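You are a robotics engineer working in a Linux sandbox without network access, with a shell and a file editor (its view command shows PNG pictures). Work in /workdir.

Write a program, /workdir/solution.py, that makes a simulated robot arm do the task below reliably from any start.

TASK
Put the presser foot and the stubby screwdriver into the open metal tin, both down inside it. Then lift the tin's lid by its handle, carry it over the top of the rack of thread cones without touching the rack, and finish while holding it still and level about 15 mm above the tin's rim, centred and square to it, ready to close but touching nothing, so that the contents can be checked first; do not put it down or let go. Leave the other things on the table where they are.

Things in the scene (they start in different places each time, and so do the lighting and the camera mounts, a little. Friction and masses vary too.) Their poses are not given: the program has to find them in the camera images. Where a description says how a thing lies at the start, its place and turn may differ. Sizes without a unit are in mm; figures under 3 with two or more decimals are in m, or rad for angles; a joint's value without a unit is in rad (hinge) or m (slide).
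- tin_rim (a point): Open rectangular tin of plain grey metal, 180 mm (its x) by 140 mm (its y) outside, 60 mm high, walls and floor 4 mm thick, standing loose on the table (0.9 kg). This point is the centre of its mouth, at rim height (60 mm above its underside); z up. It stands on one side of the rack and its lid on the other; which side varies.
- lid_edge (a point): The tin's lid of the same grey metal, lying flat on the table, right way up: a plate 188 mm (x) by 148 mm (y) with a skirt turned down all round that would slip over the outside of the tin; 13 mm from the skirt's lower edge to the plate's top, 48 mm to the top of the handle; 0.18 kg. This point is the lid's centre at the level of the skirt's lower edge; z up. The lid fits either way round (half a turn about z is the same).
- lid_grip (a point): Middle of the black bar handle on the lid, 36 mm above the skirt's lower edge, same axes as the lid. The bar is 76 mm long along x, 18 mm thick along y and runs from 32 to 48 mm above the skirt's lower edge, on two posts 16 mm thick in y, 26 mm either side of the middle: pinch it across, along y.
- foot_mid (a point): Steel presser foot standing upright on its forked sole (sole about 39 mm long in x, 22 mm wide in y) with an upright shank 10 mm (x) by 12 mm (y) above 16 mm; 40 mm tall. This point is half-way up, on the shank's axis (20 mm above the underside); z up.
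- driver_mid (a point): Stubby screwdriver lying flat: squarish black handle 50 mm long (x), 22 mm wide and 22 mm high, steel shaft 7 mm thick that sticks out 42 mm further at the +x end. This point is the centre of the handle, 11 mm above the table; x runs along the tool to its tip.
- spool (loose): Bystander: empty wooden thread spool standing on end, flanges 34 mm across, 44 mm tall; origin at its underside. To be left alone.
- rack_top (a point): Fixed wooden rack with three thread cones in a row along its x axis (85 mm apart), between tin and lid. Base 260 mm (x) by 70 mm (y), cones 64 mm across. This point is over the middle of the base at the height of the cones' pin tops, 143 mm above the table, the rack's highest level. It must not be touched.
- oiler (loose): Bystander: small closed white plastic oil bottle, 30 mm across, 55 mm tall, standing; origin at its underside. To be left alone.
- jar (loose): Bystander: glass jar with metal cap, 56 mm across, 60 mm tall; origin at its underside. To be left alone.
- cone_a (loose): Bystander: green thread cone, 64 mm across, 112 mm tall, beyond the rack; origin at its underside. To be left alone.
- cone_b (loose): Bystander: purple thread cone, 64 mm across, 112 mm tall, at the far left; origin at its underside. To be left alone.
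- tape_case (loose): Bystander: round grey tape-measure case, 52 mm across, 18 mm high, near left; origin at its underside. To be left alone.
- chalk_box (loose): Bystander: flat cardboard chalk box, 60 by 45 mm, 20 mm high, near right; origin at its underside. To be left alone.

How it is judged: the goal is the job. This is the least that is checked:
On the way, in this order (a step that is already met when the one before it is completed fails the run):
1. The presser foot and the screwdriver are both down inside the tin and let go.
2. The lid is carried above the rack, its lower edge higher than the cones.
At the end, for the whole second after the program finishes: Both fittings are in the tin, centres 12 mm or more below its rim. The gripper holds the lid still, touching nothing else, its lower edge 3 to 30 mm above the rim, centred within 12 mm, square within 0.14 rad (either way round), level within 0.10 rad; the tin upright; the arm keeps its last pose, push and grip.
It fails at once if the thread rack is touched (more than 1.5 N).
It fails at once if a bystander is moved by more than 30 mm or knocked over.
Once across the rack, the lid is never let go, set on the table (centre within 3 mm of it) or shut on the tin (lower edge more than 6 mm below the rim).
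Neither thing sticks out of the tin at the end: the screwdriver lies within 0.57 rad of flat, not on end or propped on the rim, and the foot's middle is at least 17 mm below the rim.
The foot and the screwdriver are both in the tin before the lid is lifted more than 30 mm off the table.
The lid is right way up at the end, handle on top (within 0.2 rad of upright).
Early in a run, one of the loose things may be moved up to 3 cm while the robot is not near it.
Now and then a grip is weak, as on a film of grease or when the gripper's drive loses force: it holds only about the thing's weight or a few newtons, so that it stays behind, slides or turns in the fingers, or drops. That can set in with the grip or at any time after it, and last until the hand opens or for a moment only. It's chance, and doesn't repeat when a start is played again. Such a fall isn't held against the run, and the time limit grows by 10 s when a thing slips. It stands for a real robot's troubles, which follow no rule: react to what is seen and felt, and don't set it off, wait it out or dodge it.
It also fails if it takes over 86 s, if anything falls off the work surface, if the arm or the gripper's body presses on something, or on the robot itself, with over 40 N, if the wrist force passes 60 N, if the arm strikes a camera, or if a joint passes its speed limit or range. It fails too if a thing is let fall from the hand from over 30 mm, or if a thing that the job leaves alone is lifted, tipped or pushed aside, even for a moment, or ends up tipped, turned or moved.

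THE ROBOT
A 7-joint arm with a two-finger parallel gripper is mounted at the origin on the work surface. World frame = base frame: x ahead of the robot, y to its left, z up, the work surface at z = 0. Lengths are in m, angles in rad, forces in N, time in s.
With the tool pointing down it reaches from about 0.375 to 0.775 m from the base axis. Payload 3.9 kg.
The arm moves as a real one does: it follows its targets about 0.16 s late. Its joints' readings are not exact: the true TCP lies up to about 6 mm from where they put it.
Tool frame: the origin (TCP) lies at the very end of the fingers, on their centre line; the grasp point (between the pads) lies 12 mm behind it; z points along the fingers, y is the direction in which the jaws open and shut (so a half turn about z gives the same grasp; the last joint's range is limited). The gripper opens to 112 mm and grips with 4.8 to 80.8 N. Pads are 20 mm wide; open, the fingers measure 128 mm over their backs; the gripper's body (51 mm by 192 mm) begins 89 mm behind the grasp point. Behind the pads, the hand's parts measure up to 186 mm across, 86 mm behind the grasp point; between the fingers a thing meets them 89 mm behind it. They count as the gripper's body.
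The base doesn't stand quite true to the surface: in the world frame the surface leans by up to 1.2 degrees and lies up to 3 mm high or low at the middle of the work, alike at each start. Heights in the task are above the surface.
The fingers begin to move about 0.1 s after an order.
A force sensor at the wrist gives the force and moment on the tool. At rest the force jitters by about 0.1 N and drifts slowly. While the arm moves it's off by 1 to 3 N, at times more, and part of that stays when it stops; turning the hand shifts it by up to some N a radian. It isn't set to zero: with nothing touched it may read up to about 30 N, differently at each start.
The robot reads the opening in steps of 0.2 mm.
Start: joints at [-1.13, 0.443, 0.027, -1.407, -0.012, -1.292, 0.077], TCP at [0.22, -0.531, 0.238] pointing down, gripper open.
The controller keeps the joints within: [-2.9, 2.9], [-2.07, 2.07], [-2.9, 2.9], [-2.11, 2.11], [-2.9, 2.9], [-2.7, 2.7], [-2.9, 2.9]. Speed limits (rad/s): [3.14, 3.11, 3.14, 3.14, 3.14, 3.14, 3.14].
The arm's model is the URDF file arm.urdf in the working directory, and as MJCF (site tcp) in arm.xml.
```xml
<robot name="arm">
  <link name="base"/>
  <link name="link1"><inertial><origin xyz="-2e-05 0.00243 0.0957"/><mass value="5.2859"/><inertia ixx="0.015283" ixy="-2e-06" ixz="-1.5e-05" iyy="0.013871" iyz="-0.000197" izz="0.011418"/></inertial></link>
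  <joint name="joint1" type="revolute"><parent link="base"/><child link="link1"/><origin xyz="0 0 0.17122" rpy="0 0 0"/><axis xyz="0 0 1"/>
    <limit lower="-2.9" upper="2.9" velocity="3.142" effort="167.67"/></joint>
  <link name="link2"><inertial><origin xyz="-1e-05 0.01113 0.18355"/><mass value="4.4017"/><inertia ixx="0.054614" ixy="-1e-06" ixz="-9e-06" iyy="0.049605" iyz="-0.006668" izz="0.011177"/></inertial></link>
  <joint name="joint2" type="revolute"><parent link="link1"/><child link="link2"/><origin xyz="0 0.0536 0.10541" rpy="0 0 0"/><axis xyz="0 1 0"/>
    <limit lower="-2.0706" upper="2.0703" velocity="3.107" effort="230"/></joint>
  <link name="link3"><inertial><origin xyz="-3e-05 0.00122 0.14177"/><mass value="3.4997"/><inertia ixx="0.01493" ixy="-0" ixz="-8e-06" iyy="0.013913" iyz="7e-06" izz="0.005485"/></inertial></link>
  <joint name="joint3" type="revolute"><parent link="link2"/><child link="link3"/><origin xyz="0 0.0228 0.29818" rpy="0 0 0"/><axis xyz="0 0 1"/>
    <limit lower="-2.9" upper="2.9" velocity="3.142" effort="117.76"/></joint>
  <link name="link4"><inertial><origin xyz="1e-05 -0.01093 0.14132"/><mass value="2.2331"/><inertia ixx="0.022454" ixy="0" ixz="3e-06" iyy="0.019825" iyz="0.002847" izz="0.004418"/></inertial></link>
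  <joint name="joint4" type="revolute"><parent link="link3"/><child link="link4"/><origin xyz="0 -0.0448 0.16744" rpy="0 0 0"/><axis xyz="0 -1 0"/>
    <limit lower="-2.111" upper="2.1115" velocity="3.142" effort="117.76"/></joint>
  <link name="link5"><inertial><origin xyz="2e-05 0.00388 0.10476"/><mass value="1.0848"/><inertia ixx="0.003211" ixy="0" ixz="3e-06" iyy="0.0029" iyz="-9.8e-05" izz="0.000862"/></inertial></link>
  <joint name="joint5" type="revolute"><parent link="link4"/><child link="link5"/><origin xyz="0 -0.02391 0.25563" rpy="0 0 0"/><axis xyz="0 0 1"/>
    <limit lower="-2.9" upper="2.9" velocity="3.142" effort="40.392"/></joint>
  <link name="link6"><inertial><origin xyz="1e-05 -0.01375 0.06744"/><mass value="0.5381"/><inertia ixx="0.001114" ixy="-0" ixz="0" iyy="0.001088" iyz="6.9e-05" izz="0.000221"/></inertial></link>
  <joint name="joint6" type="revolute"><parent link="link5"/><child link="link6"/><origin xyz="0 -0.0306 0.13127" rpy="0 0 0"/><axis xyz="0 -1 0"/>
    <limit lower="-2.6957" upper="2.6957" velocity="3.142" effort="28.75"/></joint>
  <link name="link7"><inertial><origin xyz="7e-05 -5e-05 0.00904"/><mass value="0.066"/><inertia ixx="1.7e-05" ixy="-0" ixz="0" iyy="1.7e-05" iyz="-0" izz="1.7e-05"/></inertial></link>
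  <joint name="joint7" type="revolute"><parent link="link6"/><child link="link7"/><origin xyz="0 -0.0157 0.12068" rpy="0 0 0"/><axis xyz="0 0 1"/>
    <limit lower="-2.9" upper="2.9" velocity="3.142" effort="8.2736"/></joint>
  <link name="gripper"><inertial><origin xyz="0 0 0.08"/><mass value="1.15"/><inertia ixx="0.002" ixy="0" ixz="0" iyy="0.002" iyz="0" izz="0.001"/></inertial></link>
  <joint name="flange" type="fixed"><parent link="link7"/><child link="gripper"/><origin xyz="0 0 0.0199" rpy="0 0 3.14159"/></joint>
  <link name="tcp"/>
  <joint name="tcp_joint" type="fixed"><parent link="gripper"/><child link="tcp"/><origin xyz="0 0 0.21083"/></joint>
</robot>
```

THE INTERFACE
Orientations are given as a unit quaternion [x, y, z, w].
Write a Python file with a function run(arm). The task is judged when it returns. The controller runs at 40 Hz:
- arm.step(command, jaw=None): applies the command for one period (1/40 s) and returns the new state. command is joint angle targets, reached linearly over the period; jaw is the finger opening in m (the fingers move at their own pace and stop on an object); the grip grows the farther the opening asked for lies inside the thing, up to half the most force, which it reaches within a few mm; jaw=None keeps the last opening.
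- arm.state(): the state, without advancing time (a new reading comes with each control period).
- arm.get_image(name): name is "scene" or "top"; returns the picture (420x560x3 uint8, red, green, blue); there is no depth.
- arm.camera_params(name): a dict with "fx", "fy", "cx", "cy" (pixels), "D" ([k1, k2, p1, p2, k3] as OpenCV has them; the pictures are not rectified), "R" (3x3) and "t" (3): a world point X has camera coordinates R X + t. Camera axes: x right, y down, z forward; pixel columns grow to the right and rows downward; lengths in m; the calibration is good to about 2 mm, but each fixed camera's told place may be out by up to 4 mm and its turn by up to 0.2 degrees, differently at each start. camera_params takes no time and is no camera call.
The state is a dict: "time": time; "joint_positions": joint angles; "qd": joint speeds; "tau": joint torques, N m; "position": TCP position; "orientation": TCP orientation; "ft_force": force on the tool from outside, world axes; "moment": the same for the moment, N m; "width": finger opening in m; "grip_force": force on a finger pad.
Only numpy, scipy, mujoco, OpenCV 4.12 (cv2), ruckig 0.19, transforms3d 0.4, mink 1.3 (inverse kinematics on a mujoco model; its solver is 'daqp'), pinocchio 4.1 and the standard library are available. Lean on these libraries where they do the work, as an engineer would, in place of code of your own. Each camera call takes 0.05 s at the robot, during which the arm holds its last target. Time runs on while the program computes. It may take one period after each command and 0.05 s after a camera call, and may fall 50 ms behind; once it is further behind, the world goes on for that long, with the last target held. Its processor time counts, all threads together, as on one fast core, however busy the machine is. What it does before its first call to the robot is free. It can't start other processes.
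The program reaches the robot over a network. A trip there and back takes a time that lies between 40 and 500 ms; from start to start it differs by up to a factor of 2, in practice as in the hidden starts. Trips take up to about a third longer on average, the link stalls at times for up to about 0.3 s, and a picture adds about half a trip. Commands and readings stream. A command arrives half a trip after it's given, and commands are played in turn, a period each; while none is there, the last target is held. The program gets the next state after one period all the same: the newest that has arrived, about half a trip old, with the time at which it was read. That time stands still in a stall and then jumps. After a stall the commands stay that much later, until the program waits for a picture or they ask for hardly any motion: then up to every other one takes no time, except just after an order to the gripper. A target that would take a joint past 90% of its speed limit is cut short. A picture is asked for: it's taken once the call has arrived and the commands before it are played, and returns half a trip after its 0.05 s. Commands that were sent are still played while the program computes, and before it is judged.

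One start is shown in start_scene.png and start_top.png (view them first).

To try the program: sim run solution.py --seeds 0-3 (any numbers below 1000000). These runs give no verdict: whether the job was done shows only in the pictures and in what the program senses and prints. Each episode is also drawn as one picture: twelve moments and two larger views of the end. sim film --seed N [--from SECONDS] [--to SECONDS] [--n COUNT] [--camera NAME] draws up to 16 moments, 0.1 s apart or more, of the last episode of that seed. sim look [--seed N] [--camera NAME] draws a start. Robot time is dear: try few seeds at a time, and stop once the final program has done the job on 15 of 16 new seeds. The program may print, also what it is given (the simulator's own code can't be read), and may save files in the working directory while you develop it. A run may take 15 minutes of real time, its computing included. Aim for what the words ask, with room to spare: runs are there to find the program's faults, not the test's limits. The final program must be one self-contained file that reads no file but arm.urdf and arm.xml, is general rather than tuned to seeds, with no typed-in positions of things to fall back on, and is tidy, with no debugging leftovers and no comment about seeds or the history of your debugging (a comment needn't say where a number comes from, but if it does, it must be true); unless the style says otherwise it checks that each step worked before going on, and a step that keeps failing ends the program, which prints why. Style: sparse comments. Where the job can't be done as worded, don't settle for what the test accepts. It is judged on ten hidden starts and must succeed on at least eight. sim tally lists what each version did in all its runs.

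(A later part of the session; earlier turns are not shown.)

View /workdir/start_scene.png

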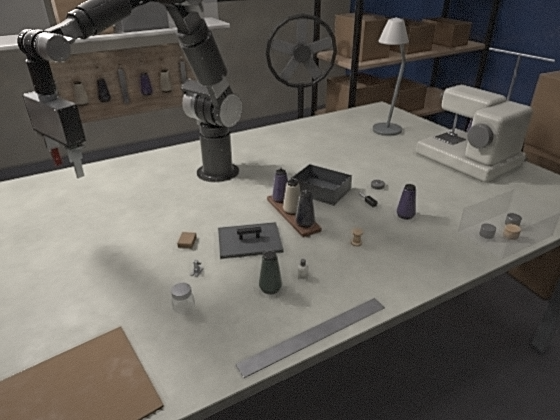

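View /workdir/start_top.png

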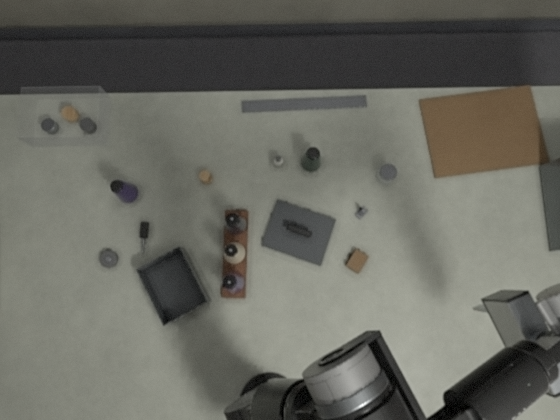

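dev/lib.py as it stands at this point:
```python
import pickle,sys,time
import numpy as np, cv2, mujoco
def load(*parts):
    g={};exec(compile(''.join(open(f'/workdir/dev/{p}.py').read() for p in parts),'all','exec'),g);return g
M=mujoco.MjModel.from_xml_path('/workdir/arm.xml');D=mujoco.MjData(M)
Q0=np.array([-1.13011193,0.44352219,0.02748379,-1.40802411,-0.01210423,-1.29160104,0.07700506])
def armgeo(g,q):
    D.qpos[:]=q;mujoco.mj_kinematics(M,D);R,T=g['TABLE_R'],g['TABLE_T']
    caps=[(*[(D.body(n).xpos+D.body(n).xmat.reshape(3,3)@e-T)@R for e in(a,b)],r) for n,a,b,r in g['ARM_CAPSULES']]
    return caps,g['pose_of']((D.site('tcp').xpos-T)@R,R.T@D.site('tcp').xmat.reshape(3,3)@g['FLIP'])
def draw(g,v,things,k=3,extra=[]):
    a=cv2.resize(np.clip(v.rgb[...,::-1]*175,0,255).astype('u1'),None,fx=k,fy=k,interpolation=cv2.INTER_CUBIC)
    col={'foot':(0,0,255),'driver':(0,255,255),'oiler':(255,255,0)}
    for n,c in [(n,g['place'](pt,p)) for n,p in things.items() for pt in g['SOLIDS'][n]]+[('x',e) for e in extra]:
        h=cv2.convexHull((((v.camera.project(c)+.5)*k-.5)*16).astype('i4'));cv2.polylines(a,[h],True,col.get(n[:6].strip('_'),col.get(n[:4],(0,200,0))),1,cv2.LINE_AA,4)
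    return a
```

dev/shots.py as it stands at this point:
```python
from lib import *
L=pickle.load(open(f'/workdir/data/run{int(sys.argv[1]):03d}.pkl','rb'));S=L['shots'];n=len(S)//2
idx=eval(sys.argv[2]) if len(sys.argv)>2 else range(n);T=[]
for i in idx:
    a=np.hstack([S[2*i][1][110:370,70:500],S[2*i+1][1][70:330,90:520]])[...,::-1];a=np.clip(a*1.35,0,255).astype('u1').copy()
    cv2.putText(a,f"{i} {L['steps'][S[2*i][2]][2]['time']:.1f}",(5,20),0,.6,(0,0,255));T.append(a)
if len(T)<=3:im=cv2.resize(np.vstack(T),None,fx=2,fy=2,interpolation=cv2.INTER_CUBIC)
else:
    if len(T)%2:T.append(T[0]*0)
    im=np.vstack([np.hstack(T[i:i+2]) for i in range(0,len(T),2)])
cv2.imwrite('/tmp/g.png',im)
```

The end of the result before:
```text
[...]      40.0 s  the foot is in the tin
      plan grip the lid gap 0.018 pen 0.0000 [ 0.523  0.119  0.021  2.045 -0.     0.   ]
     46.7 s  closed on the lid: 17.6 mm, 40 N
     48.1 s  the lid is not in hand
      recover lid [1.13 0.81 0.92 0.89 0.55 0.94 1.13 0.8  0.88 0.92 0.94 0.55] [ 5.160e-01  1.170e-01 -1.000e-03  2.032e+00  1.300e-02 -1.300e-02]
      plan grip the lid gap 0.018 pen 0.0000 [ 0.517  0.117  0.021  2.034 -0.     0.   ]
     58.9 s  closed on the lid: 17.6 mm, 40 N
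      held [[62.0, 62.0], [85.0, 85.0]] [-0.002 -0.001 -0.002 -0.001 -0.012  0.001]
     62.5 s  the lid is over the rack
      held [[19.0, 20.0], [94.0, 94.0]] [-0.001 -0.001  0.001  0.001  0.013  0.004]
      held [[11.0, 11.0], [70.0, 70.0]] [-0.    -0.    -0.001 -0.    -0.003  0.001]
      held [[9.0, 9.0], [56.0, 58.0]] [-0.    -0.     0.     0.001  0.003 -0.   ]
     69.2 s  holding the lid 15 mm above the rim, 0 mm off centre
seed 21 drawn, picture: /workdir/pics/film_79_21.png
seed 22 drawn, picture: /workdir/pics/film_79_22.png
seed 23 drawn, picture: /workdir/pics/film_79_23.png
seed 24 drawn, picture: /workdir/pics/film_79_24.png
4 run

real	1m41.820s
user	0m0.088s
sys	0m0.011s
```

```bash
cd /workdir; sim film --seed 21 --from 10 --to 15.5 --n 4 --camera scene; sim film --seed 23 --from 12 --to 14 --n 4 --camera scene; cd dev; python - <<'E'
from lib import *
for sd,t0,t1,k in((21,11,15.6,4),(23,11.8,14,2)):
  L=pickle.load(open(f'/workdir/data/run{sd:03d}.pkl','rb'));f0=None
  print({k:v[[0,1,3]].round(3).tolist() for k,v in L['calls'][-1 if sd==21 else 4][2].items()})
  for q,j,s in L['steps'][::k]:
    if t0<s['time']<t1:
        if f0 is None:f0=s['ft_force'];m0=s['moment']
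        print(round(s['time'],2),s['position'].round(4),(s['ft_force']-f0).round(1),(s['moment']-m0).round(2),round(s['width'],4),round(s['grip_force'],1))
E
python shots.py 21 "[0,2,3]"
```

View /tmp/g.png

```text
picture: /workdir/pics/part_1_21.png
picture: /workdir/pics/part_2_23.png
{'tin': [0.373, 0.225, 2.999], 'lid': [0.422, -0.148, 0.568], 'rack': [0.784, -0.536, 0.119], 'cone_a': [0.626, 0.355, 0.0], 'cone_b': [0.669, -0.017, 0.0], 'driver': [0.6, 0.159, 6.004], 'chalk_box': [0.342, -0.405, 0.14], 'spool': [0.519, -0.411, 0.0], 'tape_case': [0.329, 0.391, 0.0], 'foot': [0.63, -0.228, 4.049], 'oiler': [0.407, 0.459, 0.0], 'jar': [0.611, -0.401, 0.0]}
11.07 [0.6058 0.1585 0.0354] [0. 0. 0.] [0. 0. 0.] 0.0419 0.0
11.16 [0.6061 0.1585 0.033 ] [ 0.2 -0.4 -0.1] [-0.04  0.    0.01] 0.0419 0.0
11.27 [0.6065 0.1585 0.0325] [0.4 1.2 0.5] [ 0.14  0.01 -0.08] 0.0419 0.0
11.37 [0.6067 0.1584 0.0324] [0.4 1.9 0.9] [ 0.18  0.01 -0.09] 0.0419 0.0
11.46 [0.6067 0.1584 0.0324] [0.5 1.9 1. ] [ 0.16 -0.01 -0.08] 0.0419 0.0
11.57 [0.6068 0.1584 0.0319] [0.9 2.1 1.3] [ 0.16 -0.04 -0.05] 0.0419 0.0
11.66 [0.6067 0.1584 0.0304] [1.4 3.  0.8] [ 0.24 -0.06 -0.06] 0.0419 0.0
11.75 [0.6067 0.1584 0.0286] [1.4 3.8 1.6] [ 0.31 -0.08 -0.08] 0.0419 0.0
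11.87 [0.6066 0.1583 0.027 ] [-0.3  8.5 19.3] [-0.63  0.75 -0.43] 0.0419 0.0
11.97 [0.6068 0.1582 0.0268] [-1.8  9.9 28.3] [-1.23  1.24 -0.64] 0.0419 0.0
12.07 [0.6069 0.1582 0.0268] [-0.7  9.8 26. ] [-1.04  1.02 -0.54] 0.0419 0.0
12.17 [0.6069 0.1582 0.0268] [-0.7  9.8 25.9] [-1.03  1.02 -0.54] 0.0419 0.0
12.26 [0.6068 0.1582 0.0268] [ 1.2 10.1 24.2] [-0.86  0.71 -0.39] 0.0419 0.0
12.37 [0.6068 0.1582 0.0268] [ 1.7 10.2 23.8] [-0.81  0.63 -0.35] 0.0419 0.0
12.46 [0.6068 0.1582 0.0268] [ 1.9 10.3 23.7] [-0.8   0.61 -0.34] 0.0419 0.0
12.57 [0.6068 0.1582 0.0268] [ 2.  10.3 23.6] [-0.79  0.6  -0.33] 0.0419 0.0
12.67 [0.6068 0.1582 0.0268] [ 1.9 10.3 23.6] [-0.79  0.6  -0.33] 0.0419 0.0
12.77 [0.6068 0.1582 0.0268] [ 2.  10.3 23.6] [-0.8   0.6  -0.33] 0.0419 0.0
12.87 [0.6068 0.1582 0.0268] [ 2.  10.2 23.6] [-0.8   0.6  -0.33] 0.0419 0.0
12.97 [0.6068 0.1582 0.0268] [ 2.  10.2 23.5] [-0.8   0.6  -0.33] 0.0419 0.0
13.07 [0.6068 0.1582 0.0268] [ 1.9 10.3 23.6] [-0.79  0.59 -0.33] 0.0419 0.0
13.17 [0.6068 0.1582 0.0268] [ 2.  10.3 23.6] [-0.8   0.6  -0.33] 0.0419 0.0
13.27 [0.6068 0.1582 0.0268] [ 1.9 10.3 23.6] [-0.79  0.6  -0.33] 0.0419 0.0
13.37 [0.6068 0.1582 0.0268] [ 2.  10.2 23.5] [-0.8   0.6  -0.33] 0.0419 0.0
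13.47 [0.6068 0.1582 0.0268] [ 2.  10.3 23.7] [-0.79  0.6  -0.33] 0.0419 0.0
13.57 [0.6068 0.1582 0.0268] [ 1.9 10.3 23.6] [-0.79  0.59 -0.33] 0.0419 0.0
13.67 [0.6068 0.1582 0.0268] [ 3.6  9.9 19.7] [-0.48  0.22 -0.18] 0.0419 0.0
13.77 [0.6064 0.1582 0.0271] [ 5.9  9.7 -3. ] [ 1.39 -0.79 -0.05] 0.0419 0.0
13.87 [0.605  0.1579 0.032 ] [ 5.5 10.2 -4.6] [ 1.5  -0.83 -0.04] 0.0419 0.0
13.97 [0.605  0.1572 0.0369] [1.6 0.9 5.4] [-0.36  0.11  0.11] 0.0419 0.0
14.07 [0.6068 0.1578 0.0342] [1.4 0.7 0. ] [ 0.07 -0.09  0.  ] 0.0419 0.0
14.17 [0.6072 0.1581 0.0308] [2.6 5.7 2.3] [ 0.51 -0.1  -0.17] 0.0419 0.0
14.27 [0.6073 0.1581 0.0299] [1.7 5.2 2.5] [ 0.44 -0.09 -0.12] 0.0419 0.0
{'tin': [0.488, -0.274, 1.248], 'lid': [0.488, 0.191, 2.786], 'rack': [0.595, -0.049, 3.059], 'cone_a': [0.72, 0.202, 0.0], 'cone_b': [0.778, 0.046, 0.0], 'driver': [0.684, -0.141, 2.932], 'chalk_box': [0.376, -0.467, 2.862], 'spool': [0.465, 0.492, 0.0], 'tape_case': [0.428, 0.427, 0.0], 'foot': [0.619, 0.106, 0.209], 'oiler': [0.415, -0.395, 0.0], 'jar': [0.437, -0.004, 0.0]}
11.83 [ 0.6779 -0.1388  0.0313] [0. 0. 0.] [0. 0. 0.] 0.0419 0.0
11.88 [ 0.6779 -0.1388  0.0303] [-0.4 -0.5 -0. ] [-0.01  0.    0.  ] 0.0419 0.0
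11.93 [ 0.6779 -0.1388  0.0293] [-0.5 -0.1 -0.3] [ 0.01 -0.    0.  ] 0.0419 0.0
11.97 [ 0.6778 -0.1388  0.0285] [-0.7 -0.  -0.3] [-0. -0.  0.] 0.0419 0.0
12.03 [ 0.6778 -0.1388  0.0275] [-0.7  0.4 -0.5] [-0.  0. -0.] 0.0419 0.0
12.08 [ 0.6778 -0.1388  0.0263] [-0.7  0.2 -0.2] [ 0. -0. -0.] 0.0419 0.0
12.13 [ 0.6778 -0.1388  0.0253] [-0.7  0.4 -0.3] [ 0.   -0.    0.01] 0.0419 0.0
12.18 [ 0.6778 -0.1387  0.0245] [-0.9  0.2 -0.8] [-0.01 -0.01  0.01] 0.0419 0.0
12.22 [ 0.6778 -0.1387  0.0237] [-0.8 -0.2  0.2] [-0.01 -0.    0.  ] 0.0419 0.0
12.28 [ 0.6778 -0.1387  0.0224] [-0.2  0.6  0.1] [ 0.02 -0.01 -0.  ] 0.0419 0.0
12.32 [ 0.6777 -0.139   0.0217] [-0.3 -0.4 -0.2] [-0.01  0.    0.  ] 0.0419 0.0
12.38 [ 0.6776 -0.1393  0.0209] [-0.8 -0.1 -0.3] [-0.02  0.   -0.  ] 0.0419 0.0
12.43 [ 0.6776 -0.1394  0.0204] [-0.3 -0.2 -0.1] [-0.01  0.   -0.  ] 0.0419 0.0
12.47 [ 0.6776 -0.1395  0.0202] [-0.5  0.1  0. ] [-0.01  0.   -0.  ] 0.0419 0.0
12.53 [ 0.6776 -0.1396  0.02  ] [-0.4  0.1 -0.3] [-0.01 -0.   -0.  ] 0.0419 0.0
12.57 [ 0.6776 -0.1396  0.02  ] [-0.3  0.2 -0.4] [-0.01 -0.    0.  ] 0.0415 0.0
12.62 [ 0.6776 -0.1396  0.02  ] [-0.3  0.1 -0.3] [-0.   -0.   -0.01] 0.0377 0.0
12.68 [ 0.6777 -0.1396  0.02  ] [-0.3  0.1 -0.3] [-0.01 -0.   -0.  ] 0.0314 0.0
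12.72 [ 0.6777 -0.1396  0.02  ] [-0.4  0.1 -0.3] [-0.01  0.   -0.  ] 0.0265 0.0
12.78 [ 0.6777 -0.1396  0.02  ] [-0.7  0.7  3.3] [ 0.4  -0.05  0.01] 0.0192 5.3
12.78 [ 0.6777 -0.1396  0.02  ] [-0.7  0.7  3.3] [ 0.4  -0.05  0.01] 0.0192 5.3
12.78 [ 0.6777 -0.1396  0.02  ] [-0.7  0.7  3.3] [ 0.4  -0.05  0.01] 0.0192 5.3
12.78 [ 0.6777 -0.1396  0.02  ] [-0.7  0.7  3.3] [ 0.4  -0.05  0.01] 0.0192 5.3
12.78 [ 0.6777 -0.1396  0.02  ] [-0.7  0.7  3.3] [ 0.4  -0.05  0.01] 0.0192 5.3
13.03 [ 0.6789 -0.1417  0.0217] [-0.5 -5.4 37.7] [ 2.4  -0.65 -0.08] 0.0083 20.3
13.07 [ 0.6788 -0.1411  0.0215] [-0.3  0.  20. ] [ 1.86 -0.4  -0.01] 0.0107 10.9
13.13 [ 0.6789 -0.141   0.0215] [-0.6  0.7 19.1] [ 1.96 -0.42 -0.01] 0.0105 9.8
13.18 [ 0.6789 -0.141   0.0215] [-0.4  0.7 19.1] [ 1.95 -0.43 -0.01] 0.0105 9.8
13.22 [ 0.6789 -0.141   0.0215] [-0.4  0.6 19.2] [ 1.94 -0.41 -0.  ] 0.0105 9.9
13.28 [ 0.6789 -0.141   0.0215] [-0.5  0.6 19.2] [ 1.92 -0.39 -0.01] 0.0105 10.0
13.32 [ 0.6789 -0.141   0.0215] [-0.5  0.6 19.2] [ 1.93 -0.4  -0.  ] 0.0105 10.0
13.38 [ 0.6789 -0.141   0.0215] [-0.4  0.6 19.2] [ 1.93 -0.39 -0.  ] 0.0105 10.0
13.43 [ 0.6787 -0.1412  0.0212] [-0.8 -2.6  3.6] [-0.02 -0.07 -0.04] 0.0132 2.0
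13.47 [ 0.6782 -0.1409  0.0209] [-0.6 -0.1 -0.2] [-0.01  0.   -0.  ] 0.0183 0.0
13.53 [ 0.6778 -0.1406  0.0207] [-0.3  0.7 -0.5] [ 0.08 -0.01  0.  ] 0.0241 0.0
13.57 [ 0.6777 -0.1407  0.0206] [-0.4 -0.7 -0.3] [-0.05  0.01  0.  ] 0.0301 0.0
13.62 [ 0.6777 -0.1407  0.0206] [-0.6 -0.5 -0.8] [-0.04  0.01  0.01] 0.0363 0.0
13.68 [ 0.6777 -0.1407  0.0206] [-0.4  0.4 -0.5] [ 0.03 -0.01  0.  ] 0.0399 0.0
13.72 [ 0.6777 -0.1407  0.0206] [-0.4 -0.1 -0.7] [-0.01  0.01  0.  ] 0.0413 0.0
13.78 [ 0.6777 -0.1407  0.0206] [-0.6 -0.2 -0.5] [-0.03  0.01 -0.  ] 0.0417 0.0
13.83 [ 0.6776 -0.141   0.0205] [-0.3  0.  -0.5] [-0.02  0.01 -0.  ] 0.0419 0.0
13.88 [ 0.6775 -0.1411  0.0205] [-0.4 -0.2 -0.4] [-0. -0.  0.] 0.0419 0.0
13.93 [ 0.6774 -0.1412  0.0205] [-0.6 -0.1 -0.4] [-0.01  0.    0.01] 0.0419 0.0
13.98 [ 0.6774 -0.1413  0.0204] [-0.4 -0.1 -0.4] [-0.01  0.   -0.  ] 0.0419 0.0
```

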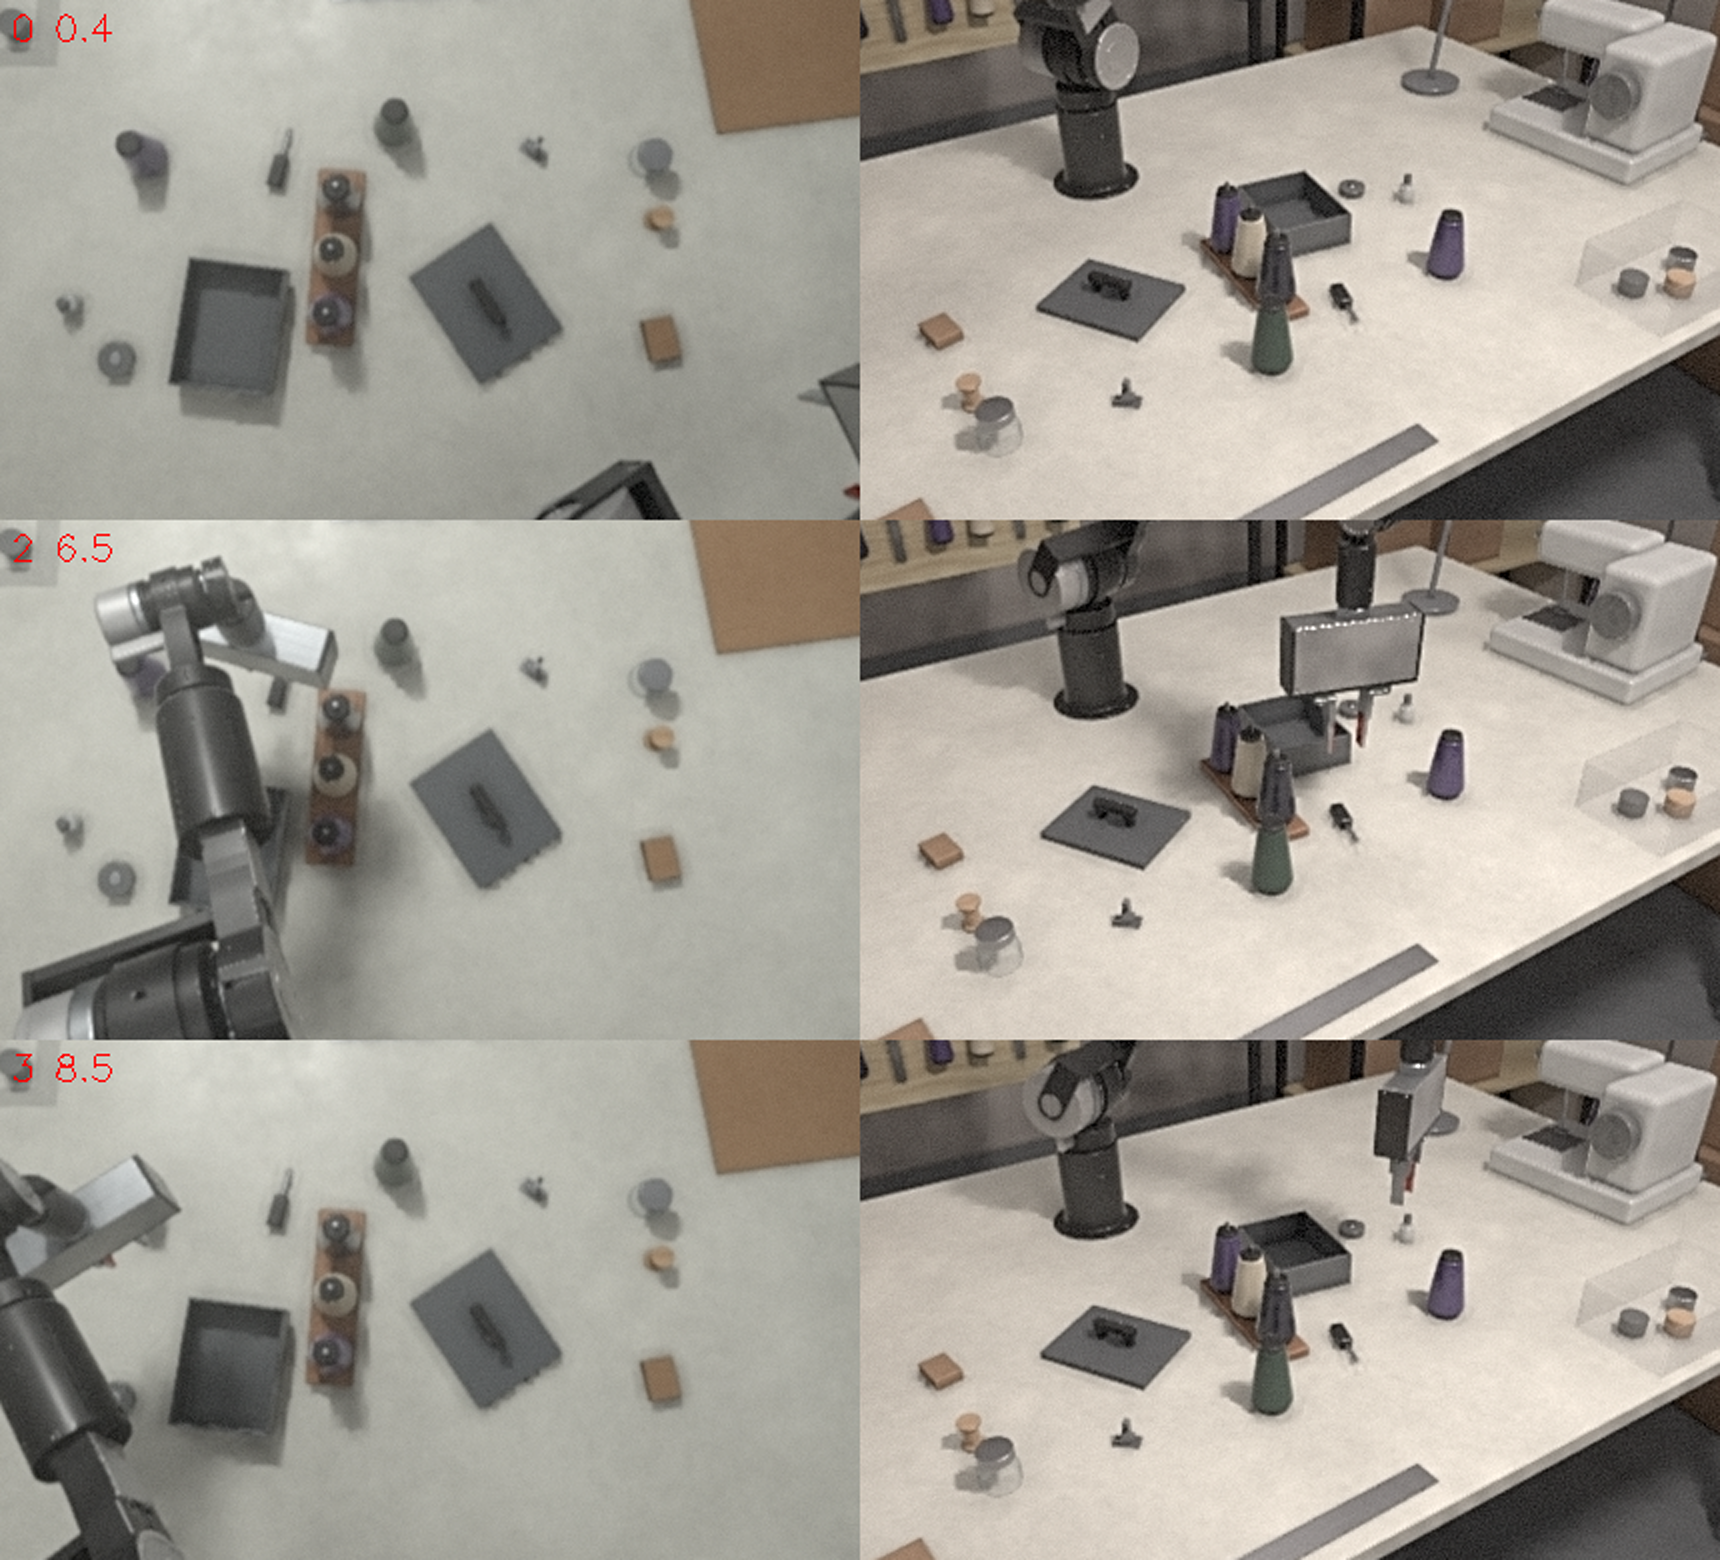

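```bash
cd /workdir/dev; cat >> lib.py <<'E'
def replay(g,seed,kinds):
    L=pickle.load(open(f'/workdir/data/run{seed:03d}.pkl','rb'))
    for n,i,th,err,a in L.get('calls',[]):
        if n not in kinds:continue
        C=[g['Camera'](L[k]) for k in('top','scene')]
        for c,e in zip(C,err):c.correct(e)
        st=L['steps'][L['shots'][2*i][2]][2]
        V=[g['View'](c,L['shots'][2*i+k][1],*armgeo(g,st['joint_positions']),st['width']) for k,c in enumerate(C)]
        S=g['Scene'](C);S.things.update(th);yield n,S,V,a
E
cat > t_intin.py <<'E'
from lib import *
g=load('all');globals().update(g);T=[]
for sd in eval(sys.argv[1]):
  for n,S,V,a in replay(g,sd,('follow','recover')):
    if S.in_tin(a[0]) or (n=='recover' and len(T)%4==0):
        v=V[0];u=np.round(v.camera.project(S.things['tin'][:3]+[0,0,.03])).astype(int)
        im=cv2.resize(np.clip(v.rgb[u[1]-42:u[1]+42,u[0]-42:u[0]+42,::-1]*330,0,255).astype('u1'),None,fx=5,fy=5,interpolation=cv2.INTER_CUBIC)
        p=v.camera.project(S.things[a[0]][:3]+[0,0,.015]);cv2.circle(im,tuple(((p-u+42.5)*5).astype(int)),2,(0,0,255),-1);T.append(im)
while len(T)%4:T.append(T[0]*0)
cv2.imwrite('/tmp/g.png',np.vstack([np.hstack(T[i:i+4]) for i in range(0,len(T),4)]))
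E
python t_intin.py "[23,22,24]"
```

View /tmp/g.png

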